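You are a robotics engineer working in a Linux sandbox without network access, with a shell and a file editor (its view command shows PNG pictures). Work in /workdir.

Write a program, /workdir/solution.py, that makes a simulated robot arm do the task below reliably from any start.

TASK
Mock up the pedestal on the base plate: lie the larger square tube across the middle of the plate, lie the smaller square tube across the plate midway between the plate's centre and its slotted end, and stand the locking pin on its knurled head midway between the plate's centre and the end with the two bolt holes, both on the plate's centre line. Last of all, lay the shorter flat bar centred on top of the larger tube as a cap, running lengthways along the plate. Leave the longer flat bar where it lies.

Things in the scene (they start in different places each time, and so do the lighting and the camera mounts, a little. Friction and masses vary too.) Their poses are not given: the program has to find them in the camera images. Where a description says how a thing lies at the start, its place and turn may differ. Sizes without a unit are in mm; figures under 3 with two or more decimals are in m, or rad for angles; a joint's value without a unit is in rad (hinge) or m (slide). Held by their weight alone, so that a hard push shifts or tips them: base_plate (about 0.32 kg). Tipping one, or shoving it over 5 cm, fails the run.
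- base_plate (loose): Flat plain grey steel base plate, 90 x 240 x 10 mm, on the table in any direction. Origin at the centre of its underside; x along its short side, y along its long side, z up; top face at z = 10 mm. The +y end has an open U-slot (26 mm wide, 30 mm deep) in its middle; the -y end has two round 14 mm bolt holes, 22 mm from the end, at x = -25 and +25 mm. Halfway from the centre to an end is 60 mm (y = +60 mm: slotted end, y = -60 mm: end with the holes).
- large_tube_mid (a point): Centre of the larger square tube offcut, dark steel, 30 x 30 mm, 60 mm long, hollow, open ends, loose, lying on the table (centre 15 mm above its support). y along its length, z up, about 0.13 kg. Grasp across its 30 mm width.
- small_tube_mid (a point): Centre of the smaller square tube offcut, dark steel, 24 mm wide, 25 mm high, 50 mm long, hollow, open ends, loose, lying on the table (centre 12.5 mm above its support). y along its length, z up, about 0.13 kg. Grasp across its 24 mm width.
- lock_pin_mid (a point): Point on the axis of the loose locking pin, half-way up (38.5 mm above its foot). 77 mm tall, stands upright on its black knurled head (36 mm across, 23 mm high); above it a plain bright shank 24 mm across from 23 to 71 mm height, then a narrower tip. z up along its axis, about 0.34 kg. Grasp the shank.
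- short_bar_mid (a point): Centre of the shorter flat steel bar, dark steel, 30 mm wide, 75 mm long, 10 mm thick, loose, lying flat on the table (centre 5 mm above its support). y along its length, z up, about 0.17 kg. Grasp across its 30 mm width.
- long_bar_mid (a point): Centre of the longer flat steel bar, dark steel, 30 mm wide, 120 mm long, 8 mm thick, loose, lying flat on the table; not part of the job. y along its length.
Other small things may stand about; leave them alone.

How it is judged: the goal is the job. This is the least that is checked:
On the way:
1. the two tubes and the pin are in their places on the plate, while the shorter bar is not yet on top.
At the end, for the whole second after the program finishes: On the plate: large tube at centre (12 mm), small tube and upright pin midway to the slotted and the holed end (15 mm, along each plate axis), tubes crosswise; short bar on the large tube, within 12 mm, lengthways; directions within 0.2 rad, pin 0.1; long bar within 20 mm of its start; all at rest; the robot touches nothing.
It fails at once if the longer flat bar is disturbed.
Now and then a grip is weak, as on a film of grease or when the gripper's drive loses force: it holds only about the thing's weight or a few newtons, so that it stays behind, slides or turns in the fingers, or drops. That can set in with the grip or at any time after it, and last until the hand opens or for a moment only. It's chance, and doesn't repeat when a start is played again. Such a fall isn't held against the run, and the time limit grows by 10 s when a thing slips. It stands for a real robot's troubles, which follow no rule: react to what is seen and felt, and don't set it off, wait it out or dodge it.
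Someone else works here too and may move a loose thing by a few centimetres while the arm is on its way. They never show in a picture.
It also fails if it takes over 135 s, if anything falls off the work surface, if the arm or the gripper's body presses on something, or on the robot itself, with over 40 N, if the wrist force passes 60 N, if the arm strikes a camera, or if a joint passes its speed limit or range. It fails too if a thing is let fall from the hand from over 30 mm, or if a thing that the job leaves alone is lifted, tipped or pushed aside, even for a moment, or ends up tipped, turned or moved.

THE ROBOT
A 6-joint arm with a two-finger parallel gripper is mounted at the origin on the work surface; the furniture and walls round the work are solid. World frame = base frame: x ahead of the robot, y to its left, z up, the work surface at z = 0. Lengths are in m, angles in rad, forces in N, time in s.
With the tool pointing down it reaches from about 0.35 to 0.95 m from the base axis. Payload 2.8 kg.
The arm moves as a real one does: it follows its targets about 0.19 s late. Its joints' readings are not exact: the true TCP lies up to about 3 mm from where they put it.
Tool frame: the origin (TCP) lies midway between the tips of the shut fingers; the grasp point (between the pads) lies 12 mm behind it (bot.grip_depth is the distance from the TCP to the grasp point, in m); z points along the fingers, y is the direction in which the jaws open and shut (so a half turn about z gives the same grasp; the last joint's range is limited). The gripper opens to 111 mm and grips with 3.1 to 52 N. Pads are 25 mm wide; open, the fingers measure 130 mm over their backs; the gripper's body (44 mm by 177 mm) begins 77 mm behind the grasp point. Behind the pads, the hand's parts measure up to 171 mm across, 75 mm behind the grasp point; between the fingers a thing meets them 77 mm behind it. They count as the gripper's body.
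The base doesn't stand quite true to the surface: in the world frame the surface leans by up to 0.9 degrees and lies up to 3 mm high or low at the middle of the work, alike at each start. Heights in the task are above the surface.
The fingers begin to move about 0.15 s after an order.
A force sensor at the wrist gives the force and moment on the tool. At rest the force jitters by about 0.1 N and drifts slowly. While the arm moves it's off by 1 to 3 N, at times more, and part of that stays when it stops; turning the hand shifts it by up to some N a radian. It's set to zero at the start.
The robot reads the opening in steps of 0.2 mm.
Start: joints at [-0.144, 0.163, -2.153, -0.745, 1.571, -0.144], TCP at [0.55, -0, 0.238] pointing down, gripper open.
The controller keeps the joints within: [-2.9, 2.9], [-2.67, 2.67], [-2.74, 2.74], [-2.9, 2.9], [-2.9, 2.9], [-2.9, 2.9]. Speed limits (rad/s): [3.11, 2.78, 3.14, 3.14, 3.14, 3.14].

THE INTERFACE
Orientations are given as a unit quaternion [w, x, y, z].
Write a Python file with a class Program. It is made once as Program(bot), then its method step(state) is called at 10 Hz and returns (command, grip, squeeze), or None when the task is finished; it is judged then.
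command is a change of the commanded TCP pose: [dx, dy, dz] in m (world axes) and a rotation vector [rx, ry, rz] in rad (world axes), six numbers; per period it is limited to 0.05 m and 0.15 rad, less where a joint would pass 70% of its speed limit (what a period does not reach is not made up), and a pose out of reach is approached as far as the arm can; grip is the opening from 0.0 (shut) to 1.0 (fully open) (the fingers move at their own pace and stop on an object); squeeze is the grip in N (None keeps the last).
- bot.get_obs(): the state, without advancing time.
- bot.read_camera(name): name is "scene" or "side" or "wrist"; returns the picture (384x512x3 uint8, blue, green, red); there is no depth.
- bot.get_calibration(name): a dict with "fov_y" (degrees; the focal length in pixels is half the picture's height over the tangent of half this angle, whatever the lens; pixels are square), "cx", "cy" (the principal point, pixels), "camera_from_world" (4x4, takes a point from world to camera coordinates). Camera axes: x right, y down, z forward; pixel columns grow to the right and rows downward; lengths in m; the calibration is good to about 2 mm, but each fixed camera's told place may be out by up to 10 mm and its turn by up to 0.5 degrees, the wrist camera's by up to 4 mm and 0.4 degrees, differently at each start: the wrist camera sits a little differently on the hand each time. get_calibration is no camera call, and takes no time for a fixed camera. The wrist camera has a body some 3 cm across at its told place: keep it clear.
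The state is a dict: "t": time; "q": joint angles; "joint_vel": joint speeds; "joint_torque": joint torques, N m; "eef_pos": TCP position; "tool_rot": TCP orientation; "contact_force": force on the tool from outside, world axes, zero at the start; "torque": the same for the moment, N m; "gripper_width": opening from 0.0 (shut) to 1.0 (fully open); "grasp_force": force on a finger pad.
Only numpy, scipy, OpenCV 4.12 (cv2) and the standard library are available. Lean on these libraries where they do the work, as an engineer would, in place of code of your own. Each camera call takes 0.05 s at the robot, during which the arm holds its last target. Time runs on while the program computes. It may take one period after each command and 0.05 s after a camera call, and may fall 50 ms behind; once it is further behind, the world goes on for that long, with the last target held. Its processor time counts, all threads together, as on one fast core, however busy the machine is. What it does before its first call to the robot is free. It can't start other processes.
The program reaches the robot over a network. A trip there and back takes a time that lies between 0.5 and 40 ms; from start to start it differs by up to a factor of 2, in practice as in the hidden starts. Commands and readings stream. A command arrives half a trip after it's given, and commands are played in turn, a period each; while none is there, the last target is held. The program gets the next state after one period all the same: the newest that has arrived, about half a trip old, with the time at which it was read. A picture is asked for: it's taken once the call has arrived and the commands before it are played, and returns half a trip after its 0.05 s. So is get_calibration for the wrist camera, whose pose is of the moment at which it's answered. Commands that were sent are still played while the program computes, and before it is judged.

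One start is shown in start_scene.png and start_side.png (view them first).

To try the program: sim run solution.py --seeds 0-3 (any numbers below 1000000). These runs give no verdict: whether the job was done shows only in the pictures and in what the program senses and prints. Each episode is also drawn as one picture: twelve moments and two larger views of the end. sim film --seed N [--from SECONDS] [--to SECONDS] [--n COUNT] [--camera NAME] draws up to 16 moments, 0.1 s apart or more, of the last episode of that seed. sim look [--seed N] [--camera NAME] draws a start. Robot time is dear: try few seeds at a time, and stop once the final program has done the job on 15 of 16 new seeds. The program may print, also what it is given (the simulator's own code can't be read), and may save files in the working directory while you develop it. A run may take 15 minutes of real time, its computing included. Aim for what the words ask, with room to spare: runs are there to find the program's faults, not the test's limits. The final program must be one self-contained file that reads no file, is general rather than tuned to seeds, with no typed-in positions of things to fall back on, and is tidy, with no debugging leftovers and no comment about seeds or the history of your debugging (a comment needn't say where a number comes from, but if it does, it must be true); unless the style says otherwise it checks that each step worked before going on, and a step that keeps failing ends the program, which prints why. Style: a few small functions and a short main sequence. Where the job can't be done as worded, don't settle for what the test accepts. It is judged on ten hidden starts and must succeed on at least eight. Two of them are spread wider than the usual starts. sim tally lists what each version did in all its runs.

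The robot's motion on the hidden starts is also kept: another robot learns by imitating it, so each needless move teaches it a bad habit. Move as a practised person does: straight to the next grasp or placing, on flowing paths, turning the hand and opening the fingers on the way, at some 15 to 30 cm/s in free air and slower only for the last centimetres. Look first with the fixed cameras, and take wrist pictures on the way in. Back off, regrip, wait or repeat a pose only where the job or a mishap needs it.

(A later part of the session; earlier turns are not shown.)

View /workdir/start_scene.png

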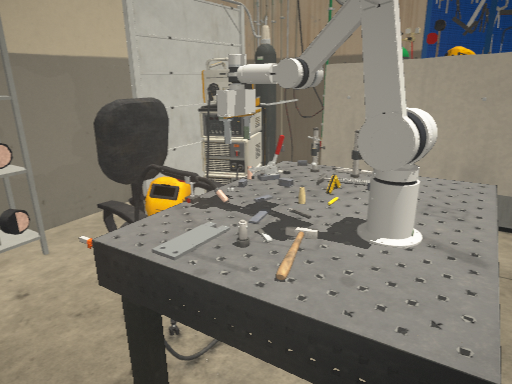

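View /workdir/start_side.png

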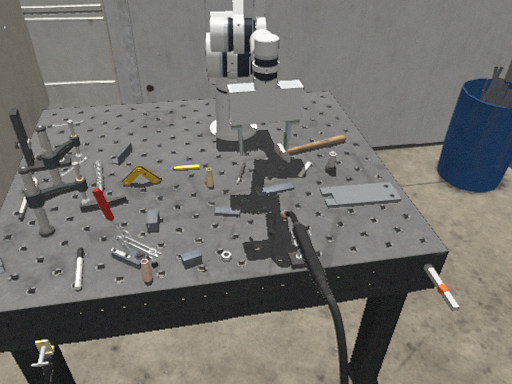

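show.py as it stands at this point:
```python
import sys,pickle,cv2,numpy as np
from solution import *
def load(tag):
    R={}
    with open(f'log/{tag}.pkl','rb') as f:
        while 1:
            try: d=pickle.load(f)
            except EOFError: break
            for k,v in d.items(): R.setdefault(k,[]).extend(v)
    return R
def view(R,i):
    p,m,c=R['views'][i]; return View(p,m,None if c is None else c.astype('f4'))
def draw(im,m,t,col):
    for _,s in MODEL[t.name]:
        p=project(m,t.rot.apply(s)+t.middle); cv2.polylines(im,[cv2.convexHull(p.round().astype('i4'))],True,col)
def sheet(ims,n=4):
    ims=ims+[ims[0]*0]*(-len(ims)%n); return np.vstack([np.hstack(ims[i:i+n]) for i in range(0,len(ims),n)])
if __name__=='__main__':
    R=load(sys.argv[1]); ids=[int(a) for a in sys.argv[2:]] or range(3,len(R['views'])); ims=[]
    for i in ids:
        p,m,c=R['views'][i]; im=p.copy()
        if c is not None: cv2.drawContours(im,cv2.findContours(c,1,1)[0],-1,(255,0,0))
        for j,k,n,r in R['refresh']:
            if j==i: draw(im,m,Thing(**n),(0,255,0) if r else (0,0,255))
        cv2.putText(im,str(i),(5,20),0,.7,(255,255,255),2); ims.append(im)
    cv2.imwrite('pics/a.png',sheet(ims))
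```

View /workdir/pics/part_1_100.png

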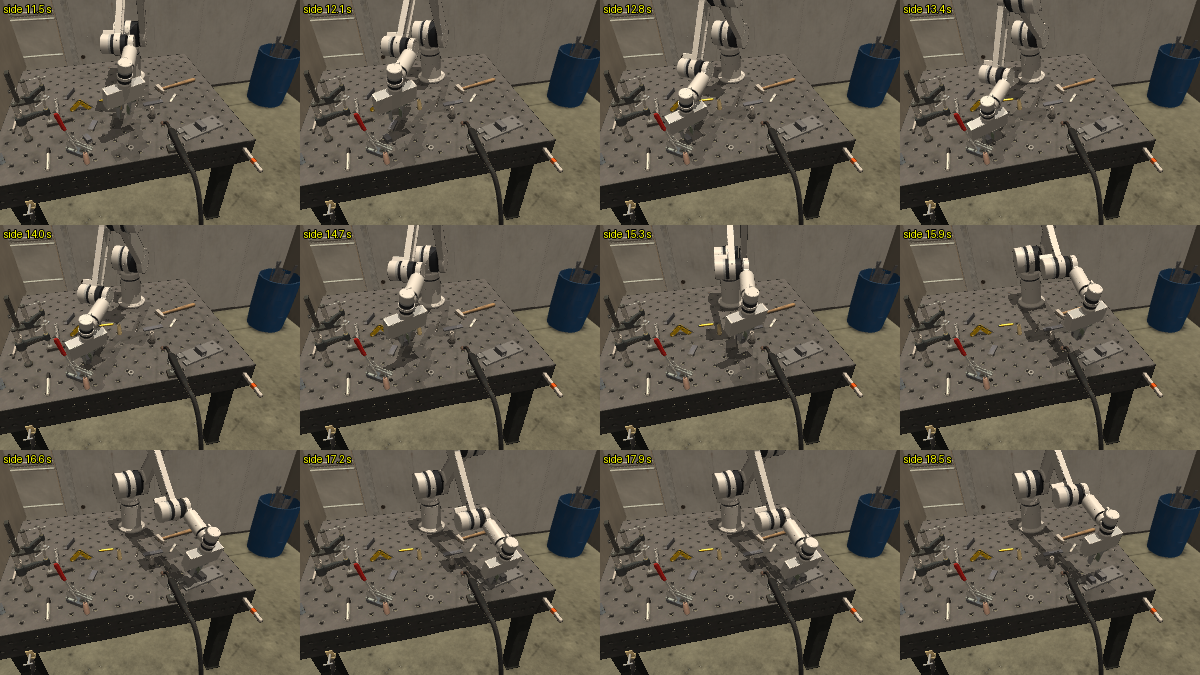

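```bash
cd /workdir && cat > torch.py <<'E'
from show import *
import glob,tv,pickle
tv.View=View
S=[[tv.views(d)[k] for k in('side','scene','wrist')] for d in tv.D]+[[view(load(f[4:-4]),i) for i in range(3)] for f in sorted(glob.glob('log/[0-9]*.pkl'))]
K=[]
for V in S:
    k={}
    for names in ((PLATE,),STEEL,(PIN,)): k.update(search(names,k,V[2],V[0],V[1]))
    if not any(distance(k[PLATE].xy,o[PLATE].xy)<.002 for o in K): K.append(k)
pickle.dump(K,open('K.pkl','wb'))
xs=np.linspace(.56,.8,60); T=np.c_[xs,xs*0+.06,np.interp(xs,[.56,.63,.68,.75,.8],[.03,.08,.096,.118,.12])]; r=np.interp(xs,[.56,.64,.68,.8],[.011,.01,.016,.018])
def clear(xy,z,yaw):
    R=hand_rotation(np.array([*xy,z,yaw,0])).as_matrix(); L=(T-[*xy,z])@R
    b=np.linalg.norm(np.maximum(np.c_[abs(L[:,0])-.022,abs(L[:,1])-.0885,L[:,2]+.089],0),axis=1)-r
    f=np.linalg.norm(np.maximum(np.c_[abs(L[:,0])-.018,abs(L[:,1])-.033+.12*L[:,2],L[:,2]],0),axis=1)-r
    return round(1000*min(b.min(),f.min()))
for k in K:
    p=k[PLATE]; a=heading(p.yaw+np.pi/2)
    print(p.xy.round(2),round(wrap(p.yaw,np.pi),1),'sites',[clear(p.xy+s*a,.016,p.yaw) for s in(-.06,0,.06)],'parts',[clear(k[n].xy,TIP_HEIGHT[n],k[n].yaw+np.pi/2) for n in(LARGE,SMALL,CAP)])
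E
python3 torch.py
```

```text
[0.51 0.12] 0.1 sites [71, 27, 14] parts [244, 218, 107]
[0.63 0.33] -0.3 sites [225, 173, 120] parts [79, 191, 194]
[0.51 0.31] 0.5 sites [109, 163, 217] parts [235, 125, 299]
[0.52 0.22] 0.6 sites [142, 90, 42] parts [142, 346, 59]
[0.6 0.3] 0.5 sites [201, 146, 90] parts [217, 145, 250]
[0.55 0.16] -1.4 sites [70, 69, 75] parts [272, 283, 377]
[0.57 0.2 ] -0.8 sites [67, 93, 110] parts [101, 171, 40]
[0.61 0.27] 1.4 sites [172, 158, 149] parts [149, 210, 258]
[0.56 0.31] -1.3 sites [221, 214, 212] parts [283, 199, 297]
[0.6  0.25] -1.4 sites [161, 156, 152] parts [286, 312, 118]
[0.56 0.22] 0.9 sites [125, 82, 38] parts [288, 107, 342]
[0.46 0.15] 0.2 sites [113, 85, 58] parts [357, 308, 239]
[0.56 0.12] -1.0 sites [20, 20, 46] parts [188, 104, 236]
[0.59 0.29] -0.8 sites [139, 158, 188] parts [267, 99, 174]
[0.6  0.27] 0.5 sites [167, 113, 56] parts [212, 125, 270]
[0.57 0.33] 0.4 sites [232, 175, 118] parts [50, 230, 287]
[0.62 0.24] 0.3 sites [144, 86, 30] parts [320, 288, 270]
[0.5  0.21] 0.2 sites [133, 85, 49] parts [237, 220, 46]
[0.53 0.13] 0.0 sites [1, 25, 67] parts [193, 55, 238]
[0.53 0.3 ] 0.7 sites [207, 157, 108] parts [247, 323, 104]
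[0.61 0.27] 1.0 sites [93, 129, 171] parts [6, 263, 199]
[0.64 0.25] 0.6 sites [147, 92, 40] parts [209, 217, 112]
[0.59 0.15] -1.5 sites [61, 61, 61] parts [335, 329, 34]
[0.55 0.34] 0.3 sites [245, 187, 131] parts [68, 214, 71]
[0.56 0.2 ] -0.9 sites [116, 97, 84] parts [293, 278, 313]
[0.44 0.36] 1.1 sites [284, 245, 212] parts [307, 139, 337]
```

```bash
cd /workdir && cat > cl4.py <<'E'
from show import *
import time,glob,tv
tv.View=View
S=[[tv.views(d)[k] for k in('side','scene','wrist')] for d in tv.D]+[[view(load(t),i) for i in range(3)] for t in('32534501','5751612','64737894','75848624')]
from scipy.cluster.hierarchy import fclusterdata
(x0, y0), (x1, y1) = WORK_AREA
ims=[]
def carve(v,p,slack,thr,cval=1):
    m=cv2.morphologyEx(np.uint8(v.colour[...,0]<thr),cv2.MORPH_OPEN,np.ones((3,3)))
    v.m=m
    m=cv2.dilate(m|((v.clear<1)&bool(cval)),np.ones((2*slack+1,)*2))
    return p[map_coordinates(m, project(v.matrix, p).T[::-1], order=0, cval=cval)>0]
for V in S:
    h=np.mgrid[x0:x1:.006, y0:y1:.006, .06:.22:.01].reshape(3, -1).T
    h=carve(V[2],h,3,-.7,0); h=carve(V[0],h,4,-.7); h=carve(V[1],h,4,-.7)
    l=fclusterdata(h,.02,'distance') if len(h)>1 else []
    print(*[f'{(l==k).sum()}:{h[l==k].min(0).round(2)}{h[l==k].max(0).round(2)}' for k in set(l)])
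    ims+=[cv2.resize(v.m*255,None,fx=.5,fy=.5) for v in V]
cv2.imwrite('pics/a.png',sheet(ims,6))
E
python3 cl4.py
```

View /workdir/pics/a.png

```text
8:[ 0.56 -0.09  0.12][ 0.58 -0.09  0.14] 187:[0.6  0.05 0.06][0.7  0.08 0.11]
159:[0.6  0.04 0.06][0.7  0.08 0.1 ] 2:[ 0.49 -0.05  0.17][ 0.49 -0.05  0.18]
2:[0.49 0.03 0.06][0.5  0.03 0.06] 289:[0.6  0.03 0.06][0.7  0.09 0.12] 2:[ 0.52 -0.    0.21][0.52 0.   0.21] 4:[0.5  0.04 0.2 ][0.52 0.05 0.21] 108:[ 0.44 -0.07  0.15][ 0.49 -0.03  0.21] 349:[ 0.5  -0.07  0.11][0.61 0.02 0.2 ] 1:[ 0.63 -0.14  0.18][ 0.63 -0.14  0.18]
207:[0.6  0.05 0.06][0.7  0.09 0.11]
303:[0.6  0.04 0.06][0.7  0.08 0.11] 1:[ 0.47 -0.06  0.15][ 0.47 -0.06  0.15]
8:[ 0.64 -0.2   0.09][ 0.65 -0.18  0.12] 5:[ 0.61 -0.    0.18][0.61 0.   0.21] 5:[0.65 0.03 0.21][0.65 0.05 0.21] 2:[0.69 0.01 0.07][0.69 0.01 0.08] 3:[0.59 0.09 0.06][0.6  0.1  0.07] 327:[0.61 0.04 0.06][0.7  0.1  0.12] 3:[0.5  0.04 0.12][0.5  0.04 0.13] 15:[0.54 0.05 0.12][0.56 0.07 0.14] 1:[0.51 0.08 0.21][0.51 0.08 0.21]
2:[0.61 0.1  0.07][0.61 0.1  0.07] 258:[0.61 0.04 0.06][0.7  0.1  0.12]
10:[ 0.6  -0.16  0.08][ 0.61 -0.14  0.12] 13:[ 0.64 -0.2   0.09][ 0.65 -0.18  0.12] 1:[ 0.64 -0.16  0.14][ 0.64 -0.16  0.14] 285:[0.6  0.04 0.06][0.7  0.09 0.12] 9:[0.52 0.   0.1 ][0.54 0.   0.14] 1:[ 0.55 -0.    0.15][ 0.55 -0.    0.15] 26:[ 0.53 -0.08  0.11][ 0.55 -0.06  0.18] 37:[ 0.49 -0.03  0.11][ 0.53 -0.02  0.18] 1:[ 0.49 -0.02  0.16][ 0.49 -0.02  0.16] 1:[0.48 0.01 0.11][0.48 0.01 0.11]
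301:[0.6  0.04 0.06][0.7  0.08 0.12]
137:[0.61 0.04 0.06][0.7  0.07 0.11]

87:[0.6  0.05 0.06][0.65 0.07 0.1 ] 64:[0.65 0.04 0.06][0.7  0.08 0.09]
4:[ 0.45 -0.09  0.07][ 0.46 -0.08  0.08] 234:[0.61 0.03 0.06][0.7  0.1  0.12] 4:[ 0.61 -0.07  0.12][ 0.61 -0.06  0.15] 10:[ 0.66 -0.12  0.17][ 0.67 -0.1   0.21] 5:[ 0.63 -0.14  0.18][ 0.64 -0.12  0.21]
10:[ 0.47 -0.06  0.14][ 0.49 -0.05  0.18] 1:[ 0.52 -0.03  0.17][ 0.52 -0.03  0.17] 285:[0.6  0.03 0.06][0.7  0.1  0.11] 9:[ 0.64 -0.11  0.09][ 0.65 -0.1   0.11] 1:[ 0.61 -0.08  0.08][ 0.61 -0.08  0.08]

339:[0.6  0.04 0.06][0.7  0.1  0.14]
```

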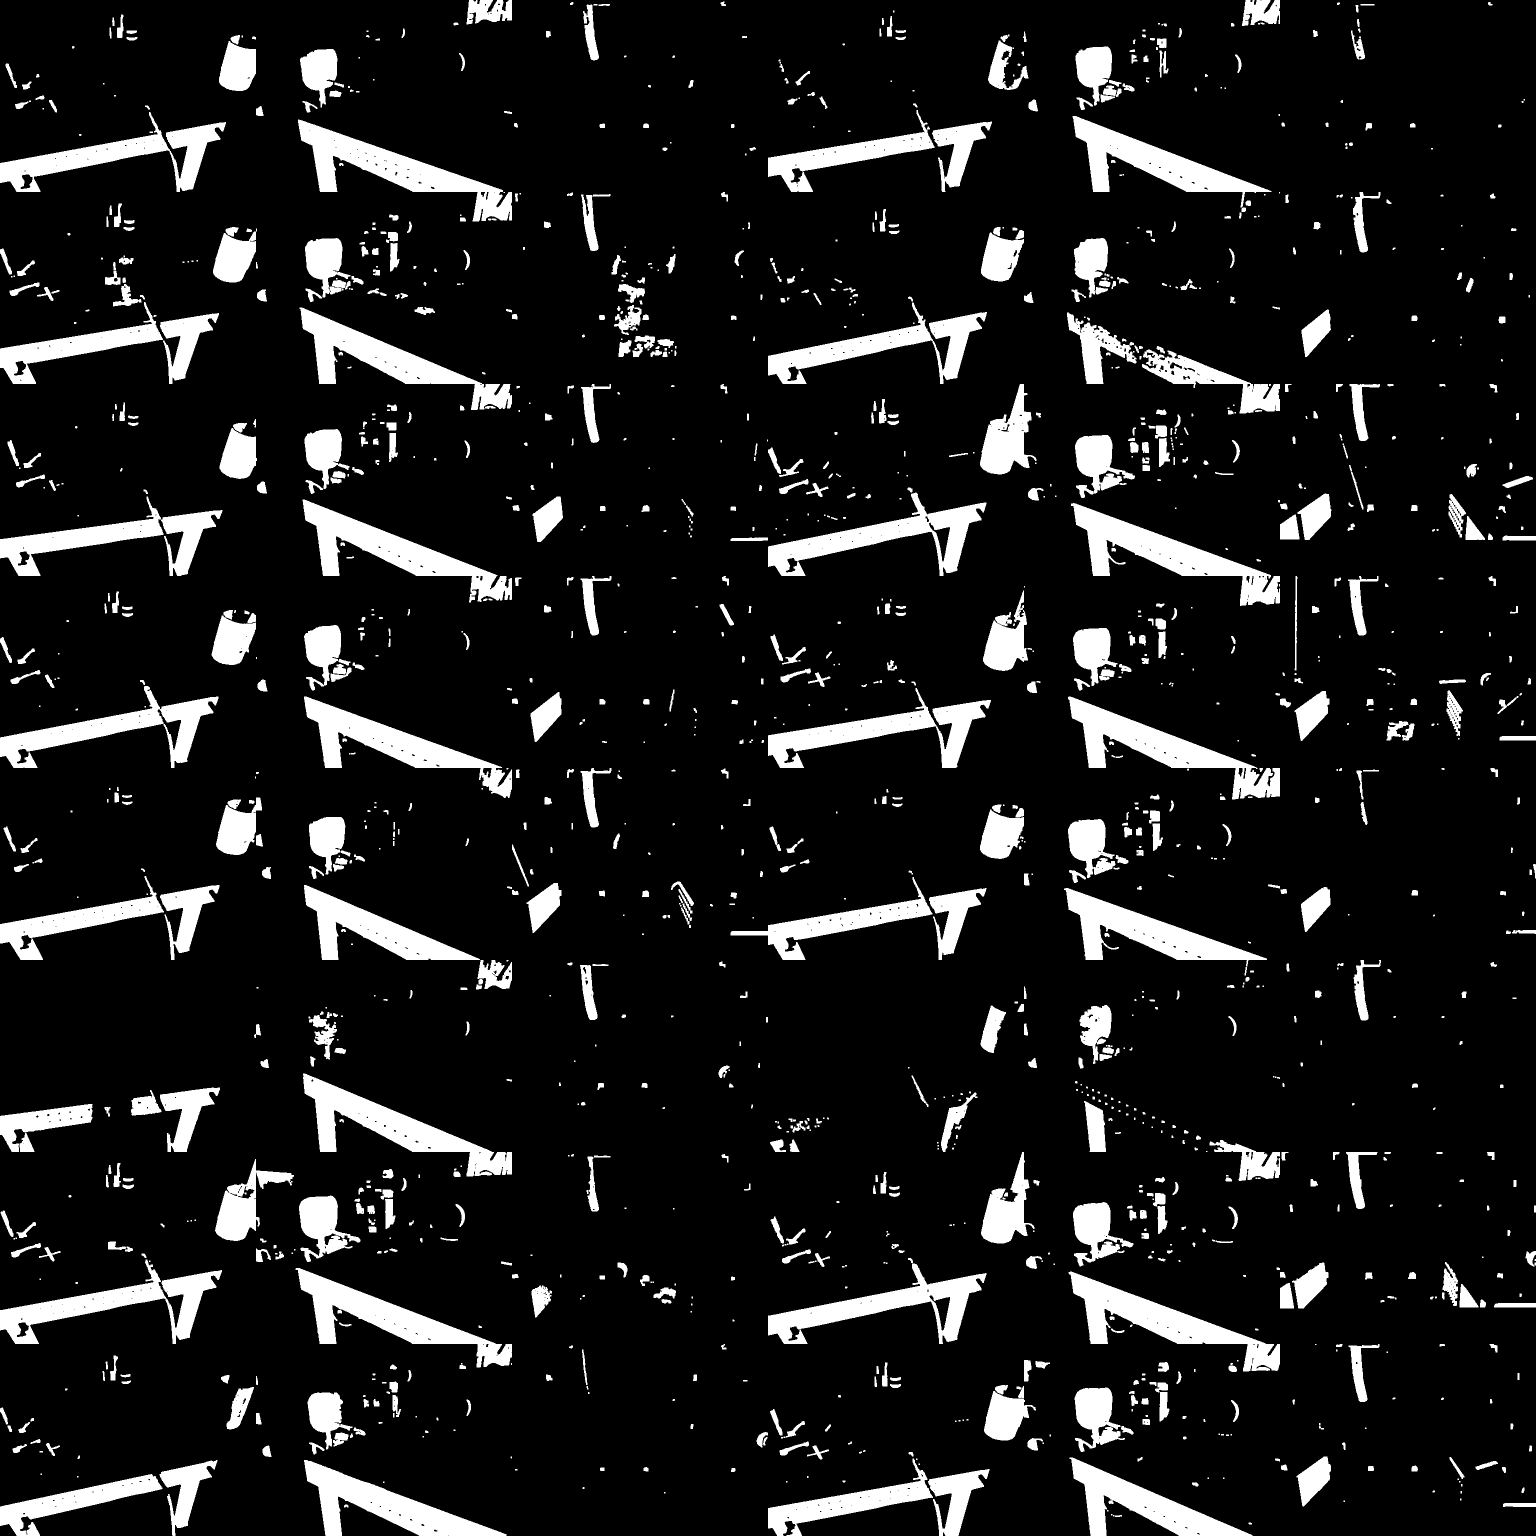

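```bash
cd /workdir && awk 'length>100{print FILENAME":"FNR": "length}' solution.py; sim run solution.py --seeds 104-109 | grep -v "^  printed"
```

```text
seed 104: ran (33.05 s, 1.11 s of it while the program computed)
  peaks (forces smoothed over 0.04 s; joint_speed as a share of its limit): {'wrist_N': 12.63, 'joint_speed': 0.45}
    The pedestal is built.
seed 105: ran (36.53 s, 1.0 s of it while the program computed)
  peaks (forces smoothed over 0.04 s; joint_speed as a share of its limit): {'wrist_N': 12.17, 'joint_speed': 0.38}; upsets: ['large_tube was moved 29 mm at 1.7 s']
    At 4.0 s the large tube has slipped from the fingers.
    At 6.7 s the large tube has slipped from the fingers.
    The pedestal is built.
seed 106: ran (31.8 s, 1.37 s of it while the program computed)
  peaks (forces smoothed over 0.04 s; joint_speed as a share of its limit): {'wrist_N': 11.33, 'joint_speed': 0.39}
    The pedestal is built.
seed 107: ran (37.99 s, 1.26 s of it while the program computed)
  peaks (forces smoothed over 0.04 s; joint_speed as a share of its limit): {'wrist_N': 13.15, 'joint_speed': 0.42}
    At 21.2 s the pin has slipped from the fingers.
    The pedestal is built.
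seed 108: ran (34.49 s, 1.28 s of it while the program computed)
  peaks (forces smoothed over 0.04 s; joint_speed as a share of its limit): {'wrist_N': 10.4, 'joint_speed': 0.38}; upsets: ['large_tube was moved 27 mm at 2.2 s']
    The pedestal is built.
seed 109: ran (37.55 s, 1.45 s of it while the program computed)
  peaks (forces smoothed over 0.04 s; joint_speed as a share of its limit): {'wrist_N': 13.35, 'joint_speed': 0.37}
    The pedestal is built.
seed 104 drawn, picture: /workdir/pics/film_57_104.png
seed 105 drawn, picture: /workdir/pics/film_57_105.png
seed 106 drawn, picture: /workdir/pics/film_57_106.png
seed 107 drawn, picture: /workdir/pics/film_57_107.png
seed 108 drawn, picture: /workdir/pics/film_57_108.png
seed 109 drawn, picture: /workdir/pics/film_57_109.png
6 run
```

```bash
cd /workdir && cat > ends.py <<'E'
import sys,cv2,numpy as np,glob
ims=[]
for s in sys.argv[1:]:
    f=max(glob.glob(f'pics/film_*_{s}.png'),key=lambda f:int(f.split('_')[1])); im=cv2.imread(f)[675:]
    w=im[:400,100:450]; sd=cv2.resize(im[150:350,900:1140],None,fx=2,fy=2)[:,60:420]
    o=np.hstack([w,sd]).copy(); o=cv2.convertScaleAbs(o,alpha=130/np.median(w)); cv2.putText(o,s,(5,25),0,.8,(0,255,255),2); ims.append(o)
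ims+=[ims[0]*0]*(len(ims)%2)
cv2.imwrite('pics/a.png',np.vstack([np.hstack(ims[i:i+2]) for i in range(0,len(ims),2)]))
E
python3 ends.py 104 105 106 107 108 109
```

View /workdir/pics/a.png

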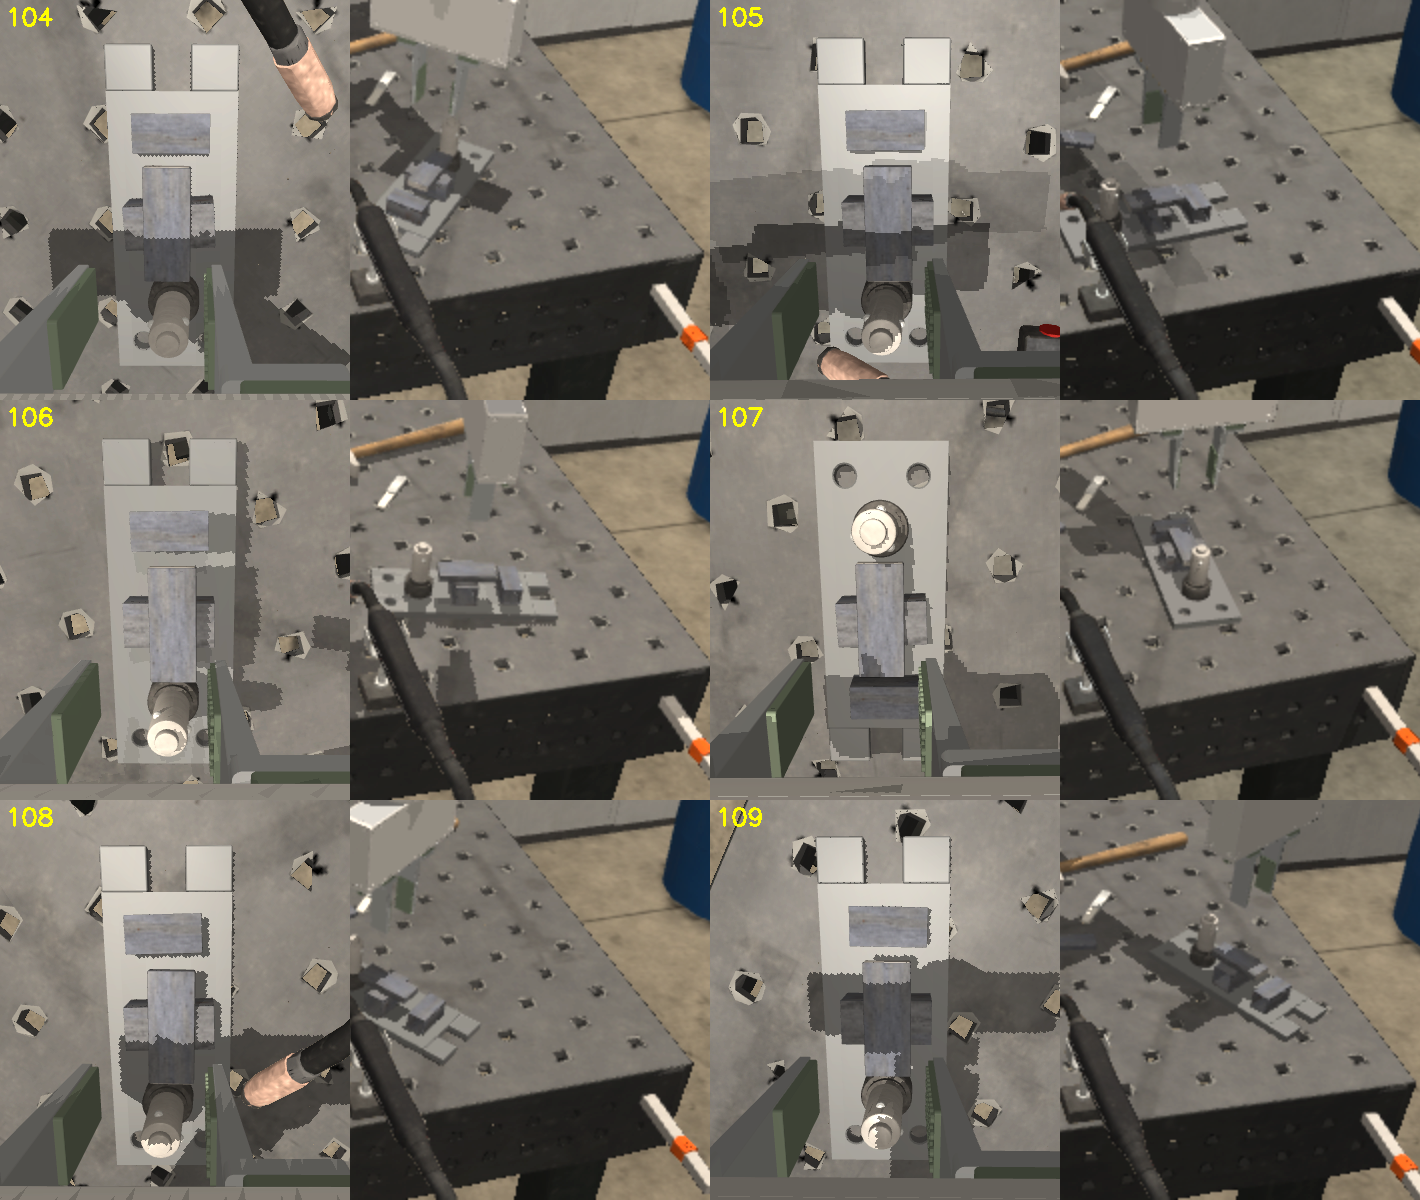

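```bash
cd /workdir && sim run solution.py --seeds 110-114 | grep -v -E "^  printed|drawn"; python3 ends.py 110 111 112 113 114
```

View /workdir/pics/a.png

```text
seed 110: ran (35.18 s, 0.78 s of it while the program computed)
  peaks (forces smoothed over 0.04 s; joint_speed as a share of its limit): {'wrist_N': 11.93, 'joint_speed': 0.43}
    The pedestal is built.
seed 111: ran (34.1 s, 1.65 s of it while the program computed)
  peaks (forces smoothed over 0.04 s; joint_speed as a share of its limit): {'wrist_N': 11.52, 'joint_speed': 0.32}
    At 31.3 s the small tube is not where it should be.
    The pedestal is built.
seed 112: ran (31.27 s, 1.13 s of it while the program computed)
  peaks (forces smoothed over 0.04 s; joint_speed as a share of its limit): {'wrist_N': 11.26, 'joint_speed': 0.42}
    The pedestal is built.
seed 113: ran (31.19 s, 0.97 s of it while the program computed)
  peaks (forces smoothed over 0.04 s; joint_speed as a share of its limit): {'wrist_N': 16.13, 'joint_speed': 0.41}
    The pedestal is built.
seed 114: ran (33.93 s, 1.97 s of it while the program computed)
  peaks (forces smoothed over 0.04 s; joint_speed as a share of its limit): {'wrist_N': 25.63, 'joint_speed': 0.4}
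    The pedestal is built.
5 run
```

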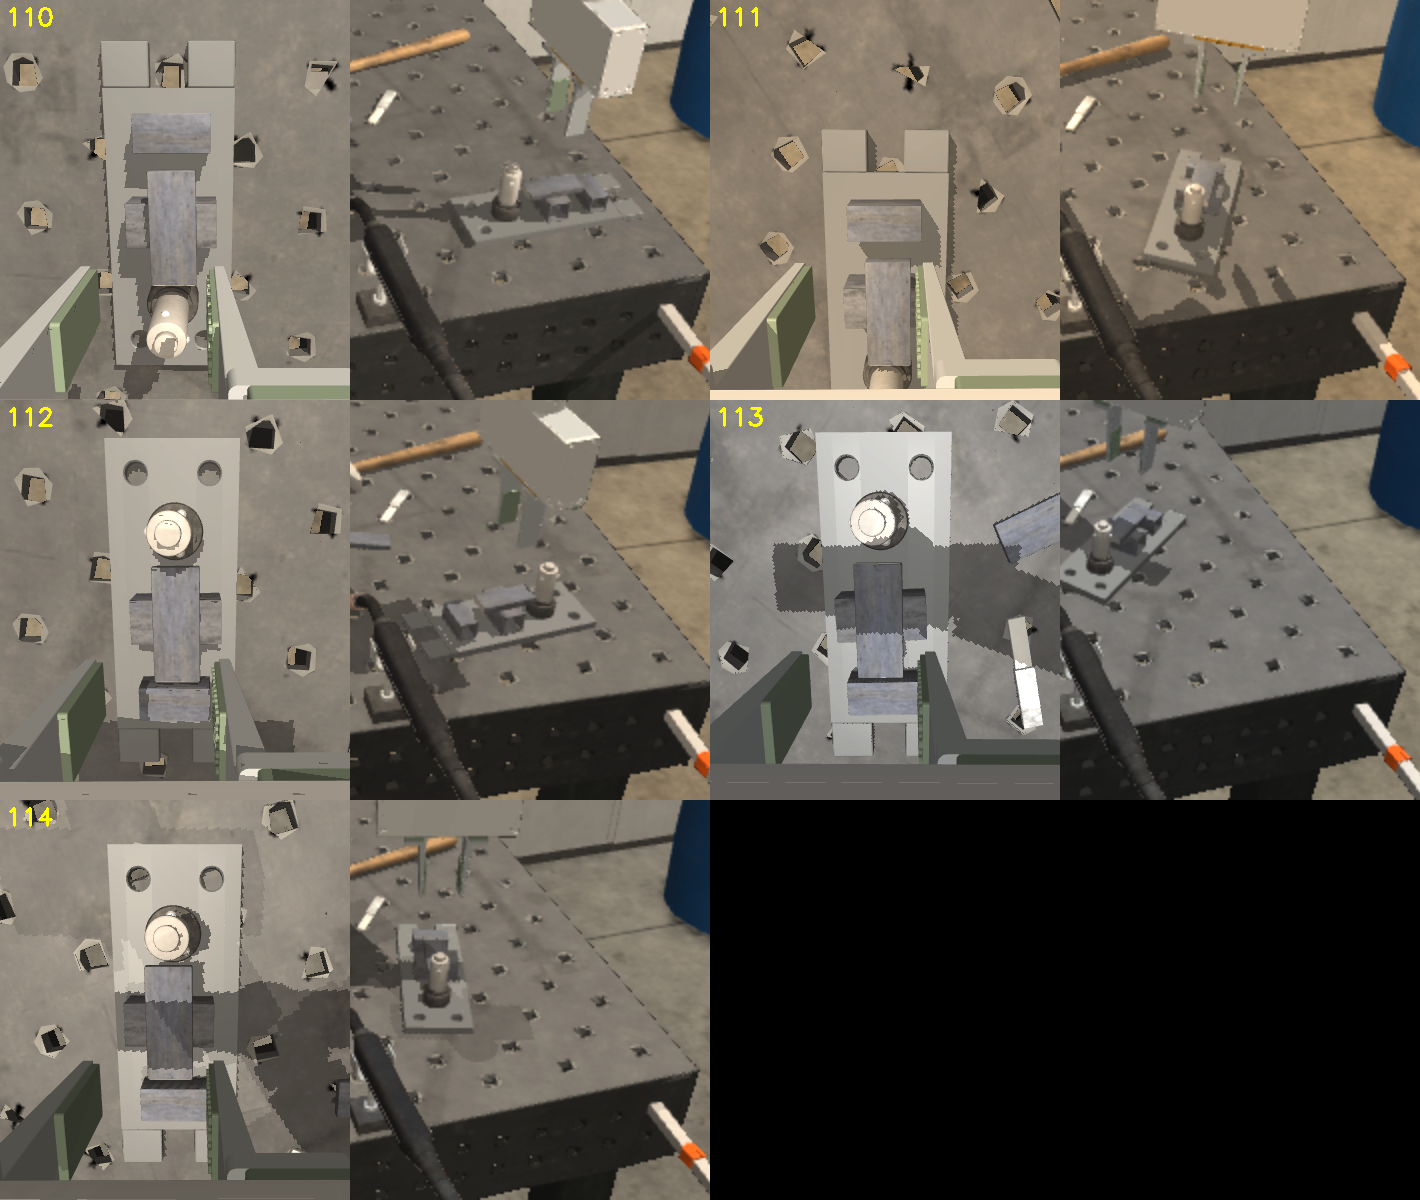

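```bash
cd /workdir && python3 mkdev.py; sim run dev.py --seeds 111 | tee /tmp/o.txt | grep -v "plate"; python3 show.py $(grep -oP 'log \K\d+' /tmp/o.txt)
```

View /workdir/pics/a.png

```text
seed 111: ran (33.67 s, 1.23 s of it while the program computed)
  peaks (forces smoothed over 0.04 s; joint_speed as a share of its limit): {'wrist_N': 11.56, 'joint_speed': 0.32}
  printed:
    log 69172149
    search [2, 0, 1] 0.86s large tube [ 372. -318.] yaw -0.93 base 0.00 s0.80/1.00 | small tube [496. -44.] yaw -0.84 base 0.00 s0.80/1.00 | short bar [419. 237.] yaw 0.35 base 0.00 s0.78/1.00 | long bar [393.  86.] yaw 0.26 base 0.00 s0.86/0.84
    search [2, 0, 1] 0.22s pin [ 479. -247.] yaw 0.00 base 0.00 s0.49/1.00
     3.0 v3 True large tube [ 356. -313.] yaw -0.84 base 0.00 s0.93/1.00 d17  28ms
     9.6 v5 True large tube [573.  281.8] yaw 2.55 base 0.01 s0.80/1.00 d2 err [2.  0.6] -0.02 12ms
     11.2 v6 True small tube [496. -44.] yaw -0.84 base 0.00 s0.91/1.00 d0  12ms
     16.6 v8 True small tube [522.9 314.1] yaw 2.56 base 0.01 s0.84/1.00 d2 err [2. 0.] 0.00 8ms
     16.6 v8 True large tube [573.  282.4] yaw 2.55 base 0.01 s0.83/0.97 d1 err [2.  1.3] -0.01 12ms
     18.8 v9 True pin [ 477. -247.] yaw 0.00 base 0.00 s0.53/0.93 d2  4ms
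     24.6 v11 True pin [620.1 247.9] yaw 2.56 base 0.01 s0.56/0.99 d1 err [-0.6 -1. ] 0.00 4ms
     24.6 v11 True large tube [573.  282.4] yaw 2.57 base 0.01 s0.83/0.81 d0 err [2.4 0.6] 0.01 8ms
     24.6 v11 True small tube [522.9 314.1] yaw 2.56 base 0.01 s0.90/1.00 d0 err [ 2.4 -0.7] 0.00 12ms
     25.5 v12 True short bar [414. 239.] yaw 0.30 base 0.00 s0.90/1.00 d5  12ms
     26.0 v13 True short bar [413.3 238.3] yaw 0.29 base 0.00 s0.91/1.00 d1  8ms
     28.3 v14 True large tube [574.3 283.1] yaw 2.57 base 0.01 s0.82/1.00 d1 err [2.5 1.8] 0.01 12ms
     30.8 v15 True short bar [575.3 284.1] yaw 0.99 base 0.04 s0.70/0.81 d1 err [1. 1.] 0.00 28ms
     30.8 v15 None KEPT large tube [574.3 283.1] yaw 2.57 base 0.01 s0.82/1.00 d0 err [2.2 1.8] 0.01 12ms
     30.8 v15 False KEPT small tube [522.9 314.1] yaw 2.56 base 0.01 s0.90/1.00 d0 err [ 0.9 -0.1] 0.00 16ms
    At 30.8 s the small tube is not where it should be.
     31.4 v16 True small tube [524.  314.1] yaw 2.57 base 0.01 s0.69/1.00 d1 err [ 2.  -0.1] 0.01 20ms
    search [16, 17, 18] 0.30s small tube [525. 314.] yaw -0.56 base 0.01 s0.63/1.00
    The pedestal is built.
seed 111 drawn, picture: /workdir/pics/film_63_111.png
1 run
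```

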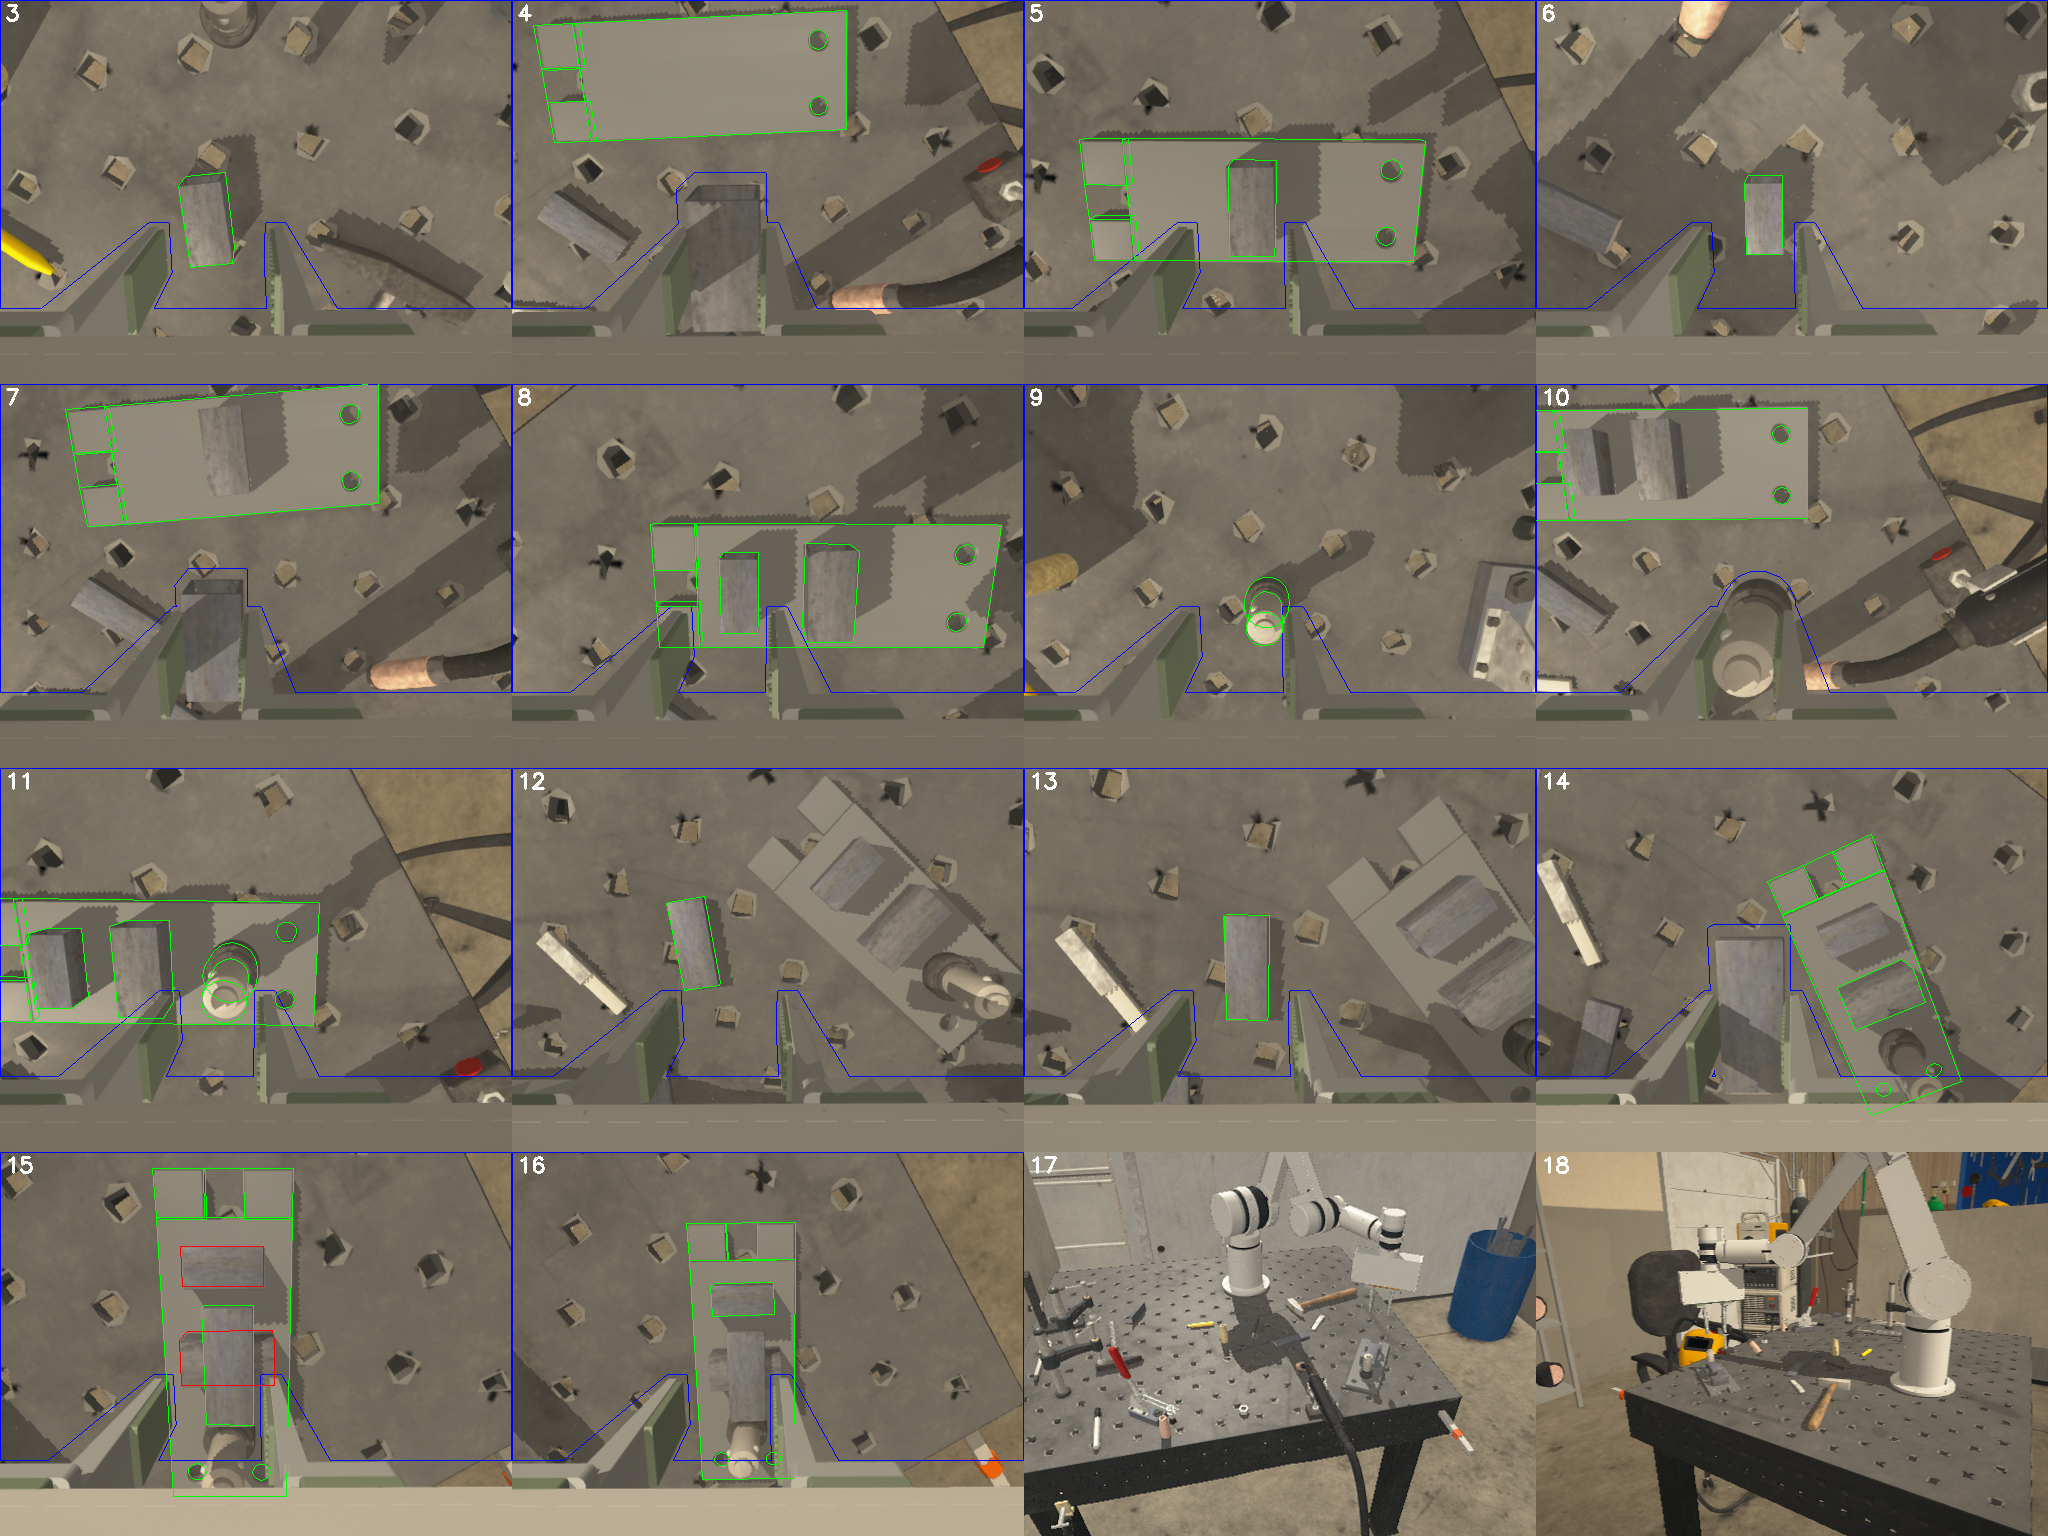

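```bash
cd /workdir && sim run solution.py --seeds 115-119 | grep -v -E "^  printed|drawn"; python3 ends.py 115 116 117 118 119; sim tally | tail -9
```

View /workdir/pics/a.png

```text
seed 115: ran (33.66 s, 1.32 s of it while the program computed)
  peaks (forces smoothed over 0.04 s; joint_speed as a share of its limit): {'wrist_N': 9.36, 'joint_speed': 0.33}
    The pedestal is built.
seed 116: ran (39.23 s, 3.04 s of it while the program computed)
  peaks (forces smoothed over 0.04 s; joint_speed as a share of its limit): {'wrist_N': 12.77, 'joint_speed': 0.3}
    At 4.9 s the large tube has slipped from the fingers.
    At 21.1 s the pin has slipped from the fingers.
    The pedestal is built.
seed 117: ran (38.53 s, 1.56 s of it while the program computed)
  peaks (forces smoothed over 0.04 s; joint_speed as a share of its limit): {'wrist_N': 12.09, 'joint_speed': 0.4}; upsets: ['large_tube was moved 29 mm at 1.9 s']
    At 29.9 s the short bar has slipped from the fingers.
    The pedestal is built.
seed 118: ran (34.1 s, 1.33 s of it while the program computed)
  peaks (forces smoothed over 0.04 s; joint_speed as a share of its limit): {'wrist_N': 14.08, 'joint_speed': 0.37}; upsets: ['large_tube was moved 15 mm at 2.1 s']
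    The pedestal is built.
seed 119: ran (33.98 s, 1.33 s of it while the program computed)
  peaks (forces smoothed over 0.04 s; joint_speed as a share of its limit): {'wrist_N': 12.61, 'joint_speed': 0.31}; upsets: ['large_tube was moved 27 mm at 1.9 s']
    At 19.0 s the pin has slipped from the fingers.
    The pedestal is built.
5 run
version 11, dev.py: 6 runs, on seeds 12-17; peak wrist force 18 N, highest fall 0 mm, largest shift of a thing to be left alone 0 mm
version 12, dev.py: 2 runs, on seeds 18-19; peak wrist force 13 N, highest fall 112 mm, largest shift of a thing to be left alone 0 mm
version 13, dev.py: 1 runs, on seeds 20; peak wrist force 14 N, highest fall 2 mm, largest shift of a thing to be left alone 0 mm
version 14, dev.py: 1 runs, on seeds 20; peak wrist force 14 N, highest fall 0 mm, largest shift of a thing to be left alone 0 mm
version 15, dev.py: 4 runs, on seeds 21-24; peak wrist force 78 N, highest fall 0 mm, largest shift of a thing to be left alone 0 mm
version 16, dev.py: 1 runs, on seeds 24; peak wrist force 15 N, highest fall 0 mm, largest shift of a thing to be left alone 0 mm
version 17, solution.py: 4 runs, on seeds 100-103; peak wrist force 42 N, highest fall 4 mm, largest shift of a thing to be left alone 0 mm
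version 18, dev.py: 2 runs, on seeds 100,111; peak wrist force 16 N, highest fall 0 mm, largest shift of a thing to be left alone 0 mm
version 19, solution.py as it stands: 16 runs, on seeds 104-119; peak wrist force 26 N, highest fall 0 mm, largest shift of a thing to be left alone 0 mm
```

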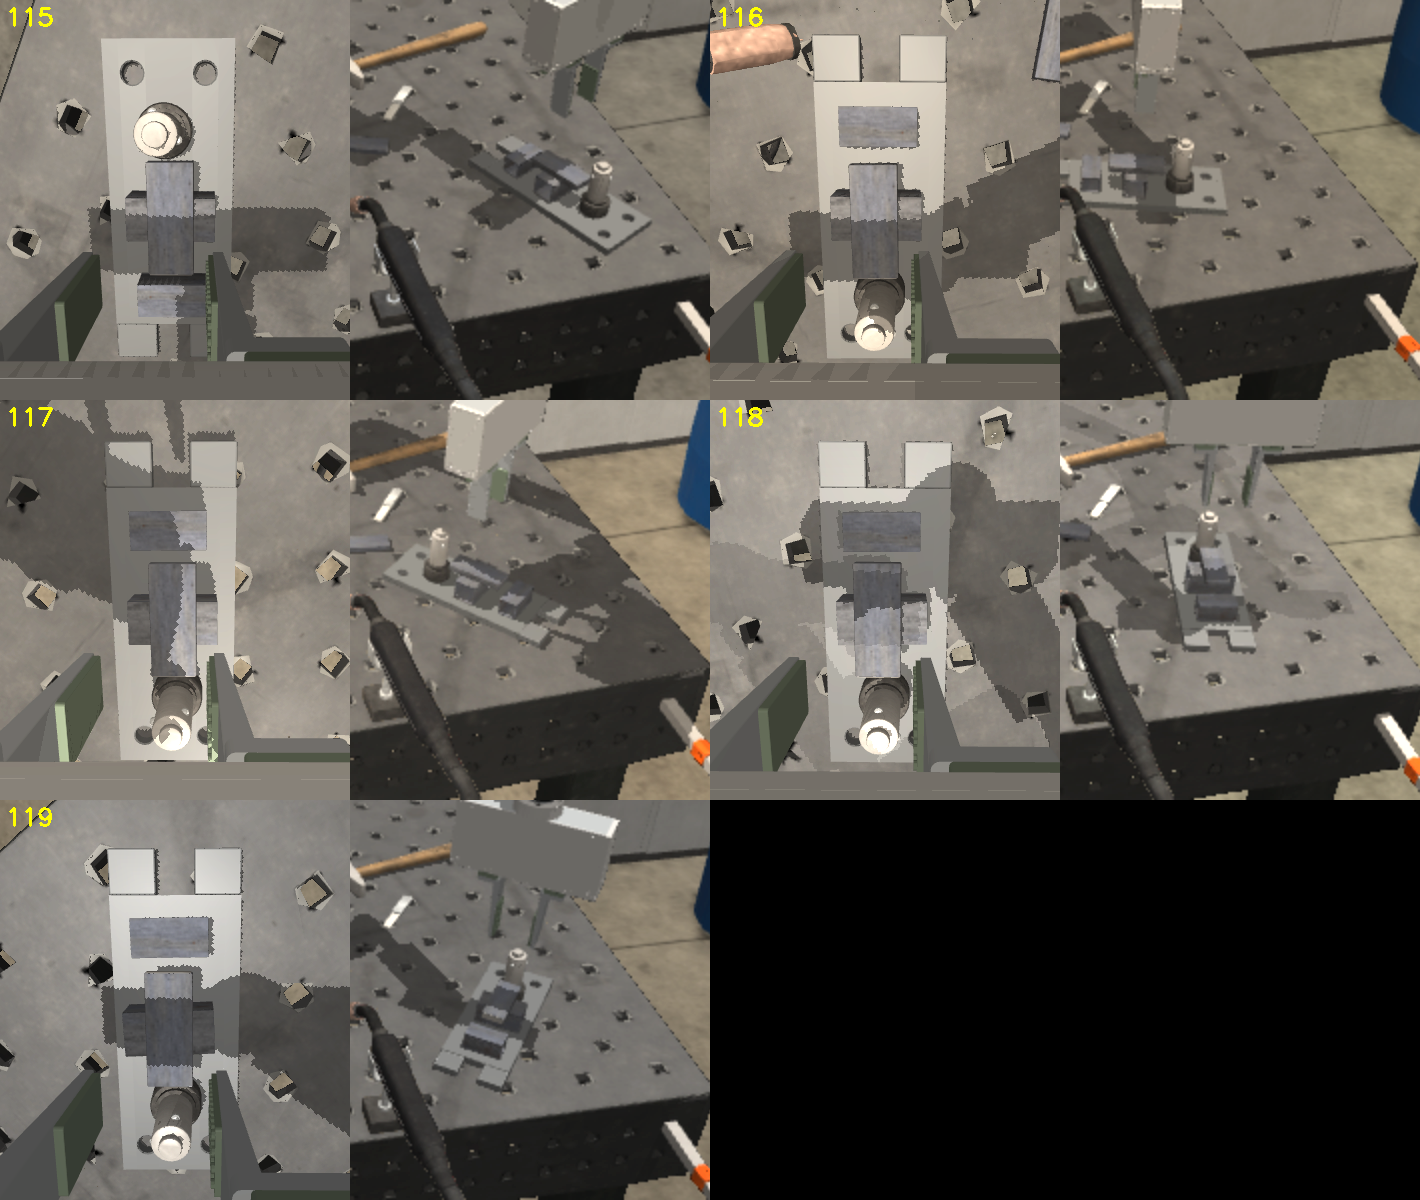

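```bash
cd /workdir && grep -n -i -E "seed|debug|todo|open\(|pickle|imwrite" solution.py; grep -n "print(" solution.py; wc -l solution.py
```

```text
596:            print(f"Giving up: {reason}.")
613:                print(f"At {self.arm.state['t']:.1f} s {mishap}.")
616:        print("The pedestal is built.")
929 solution.py
```

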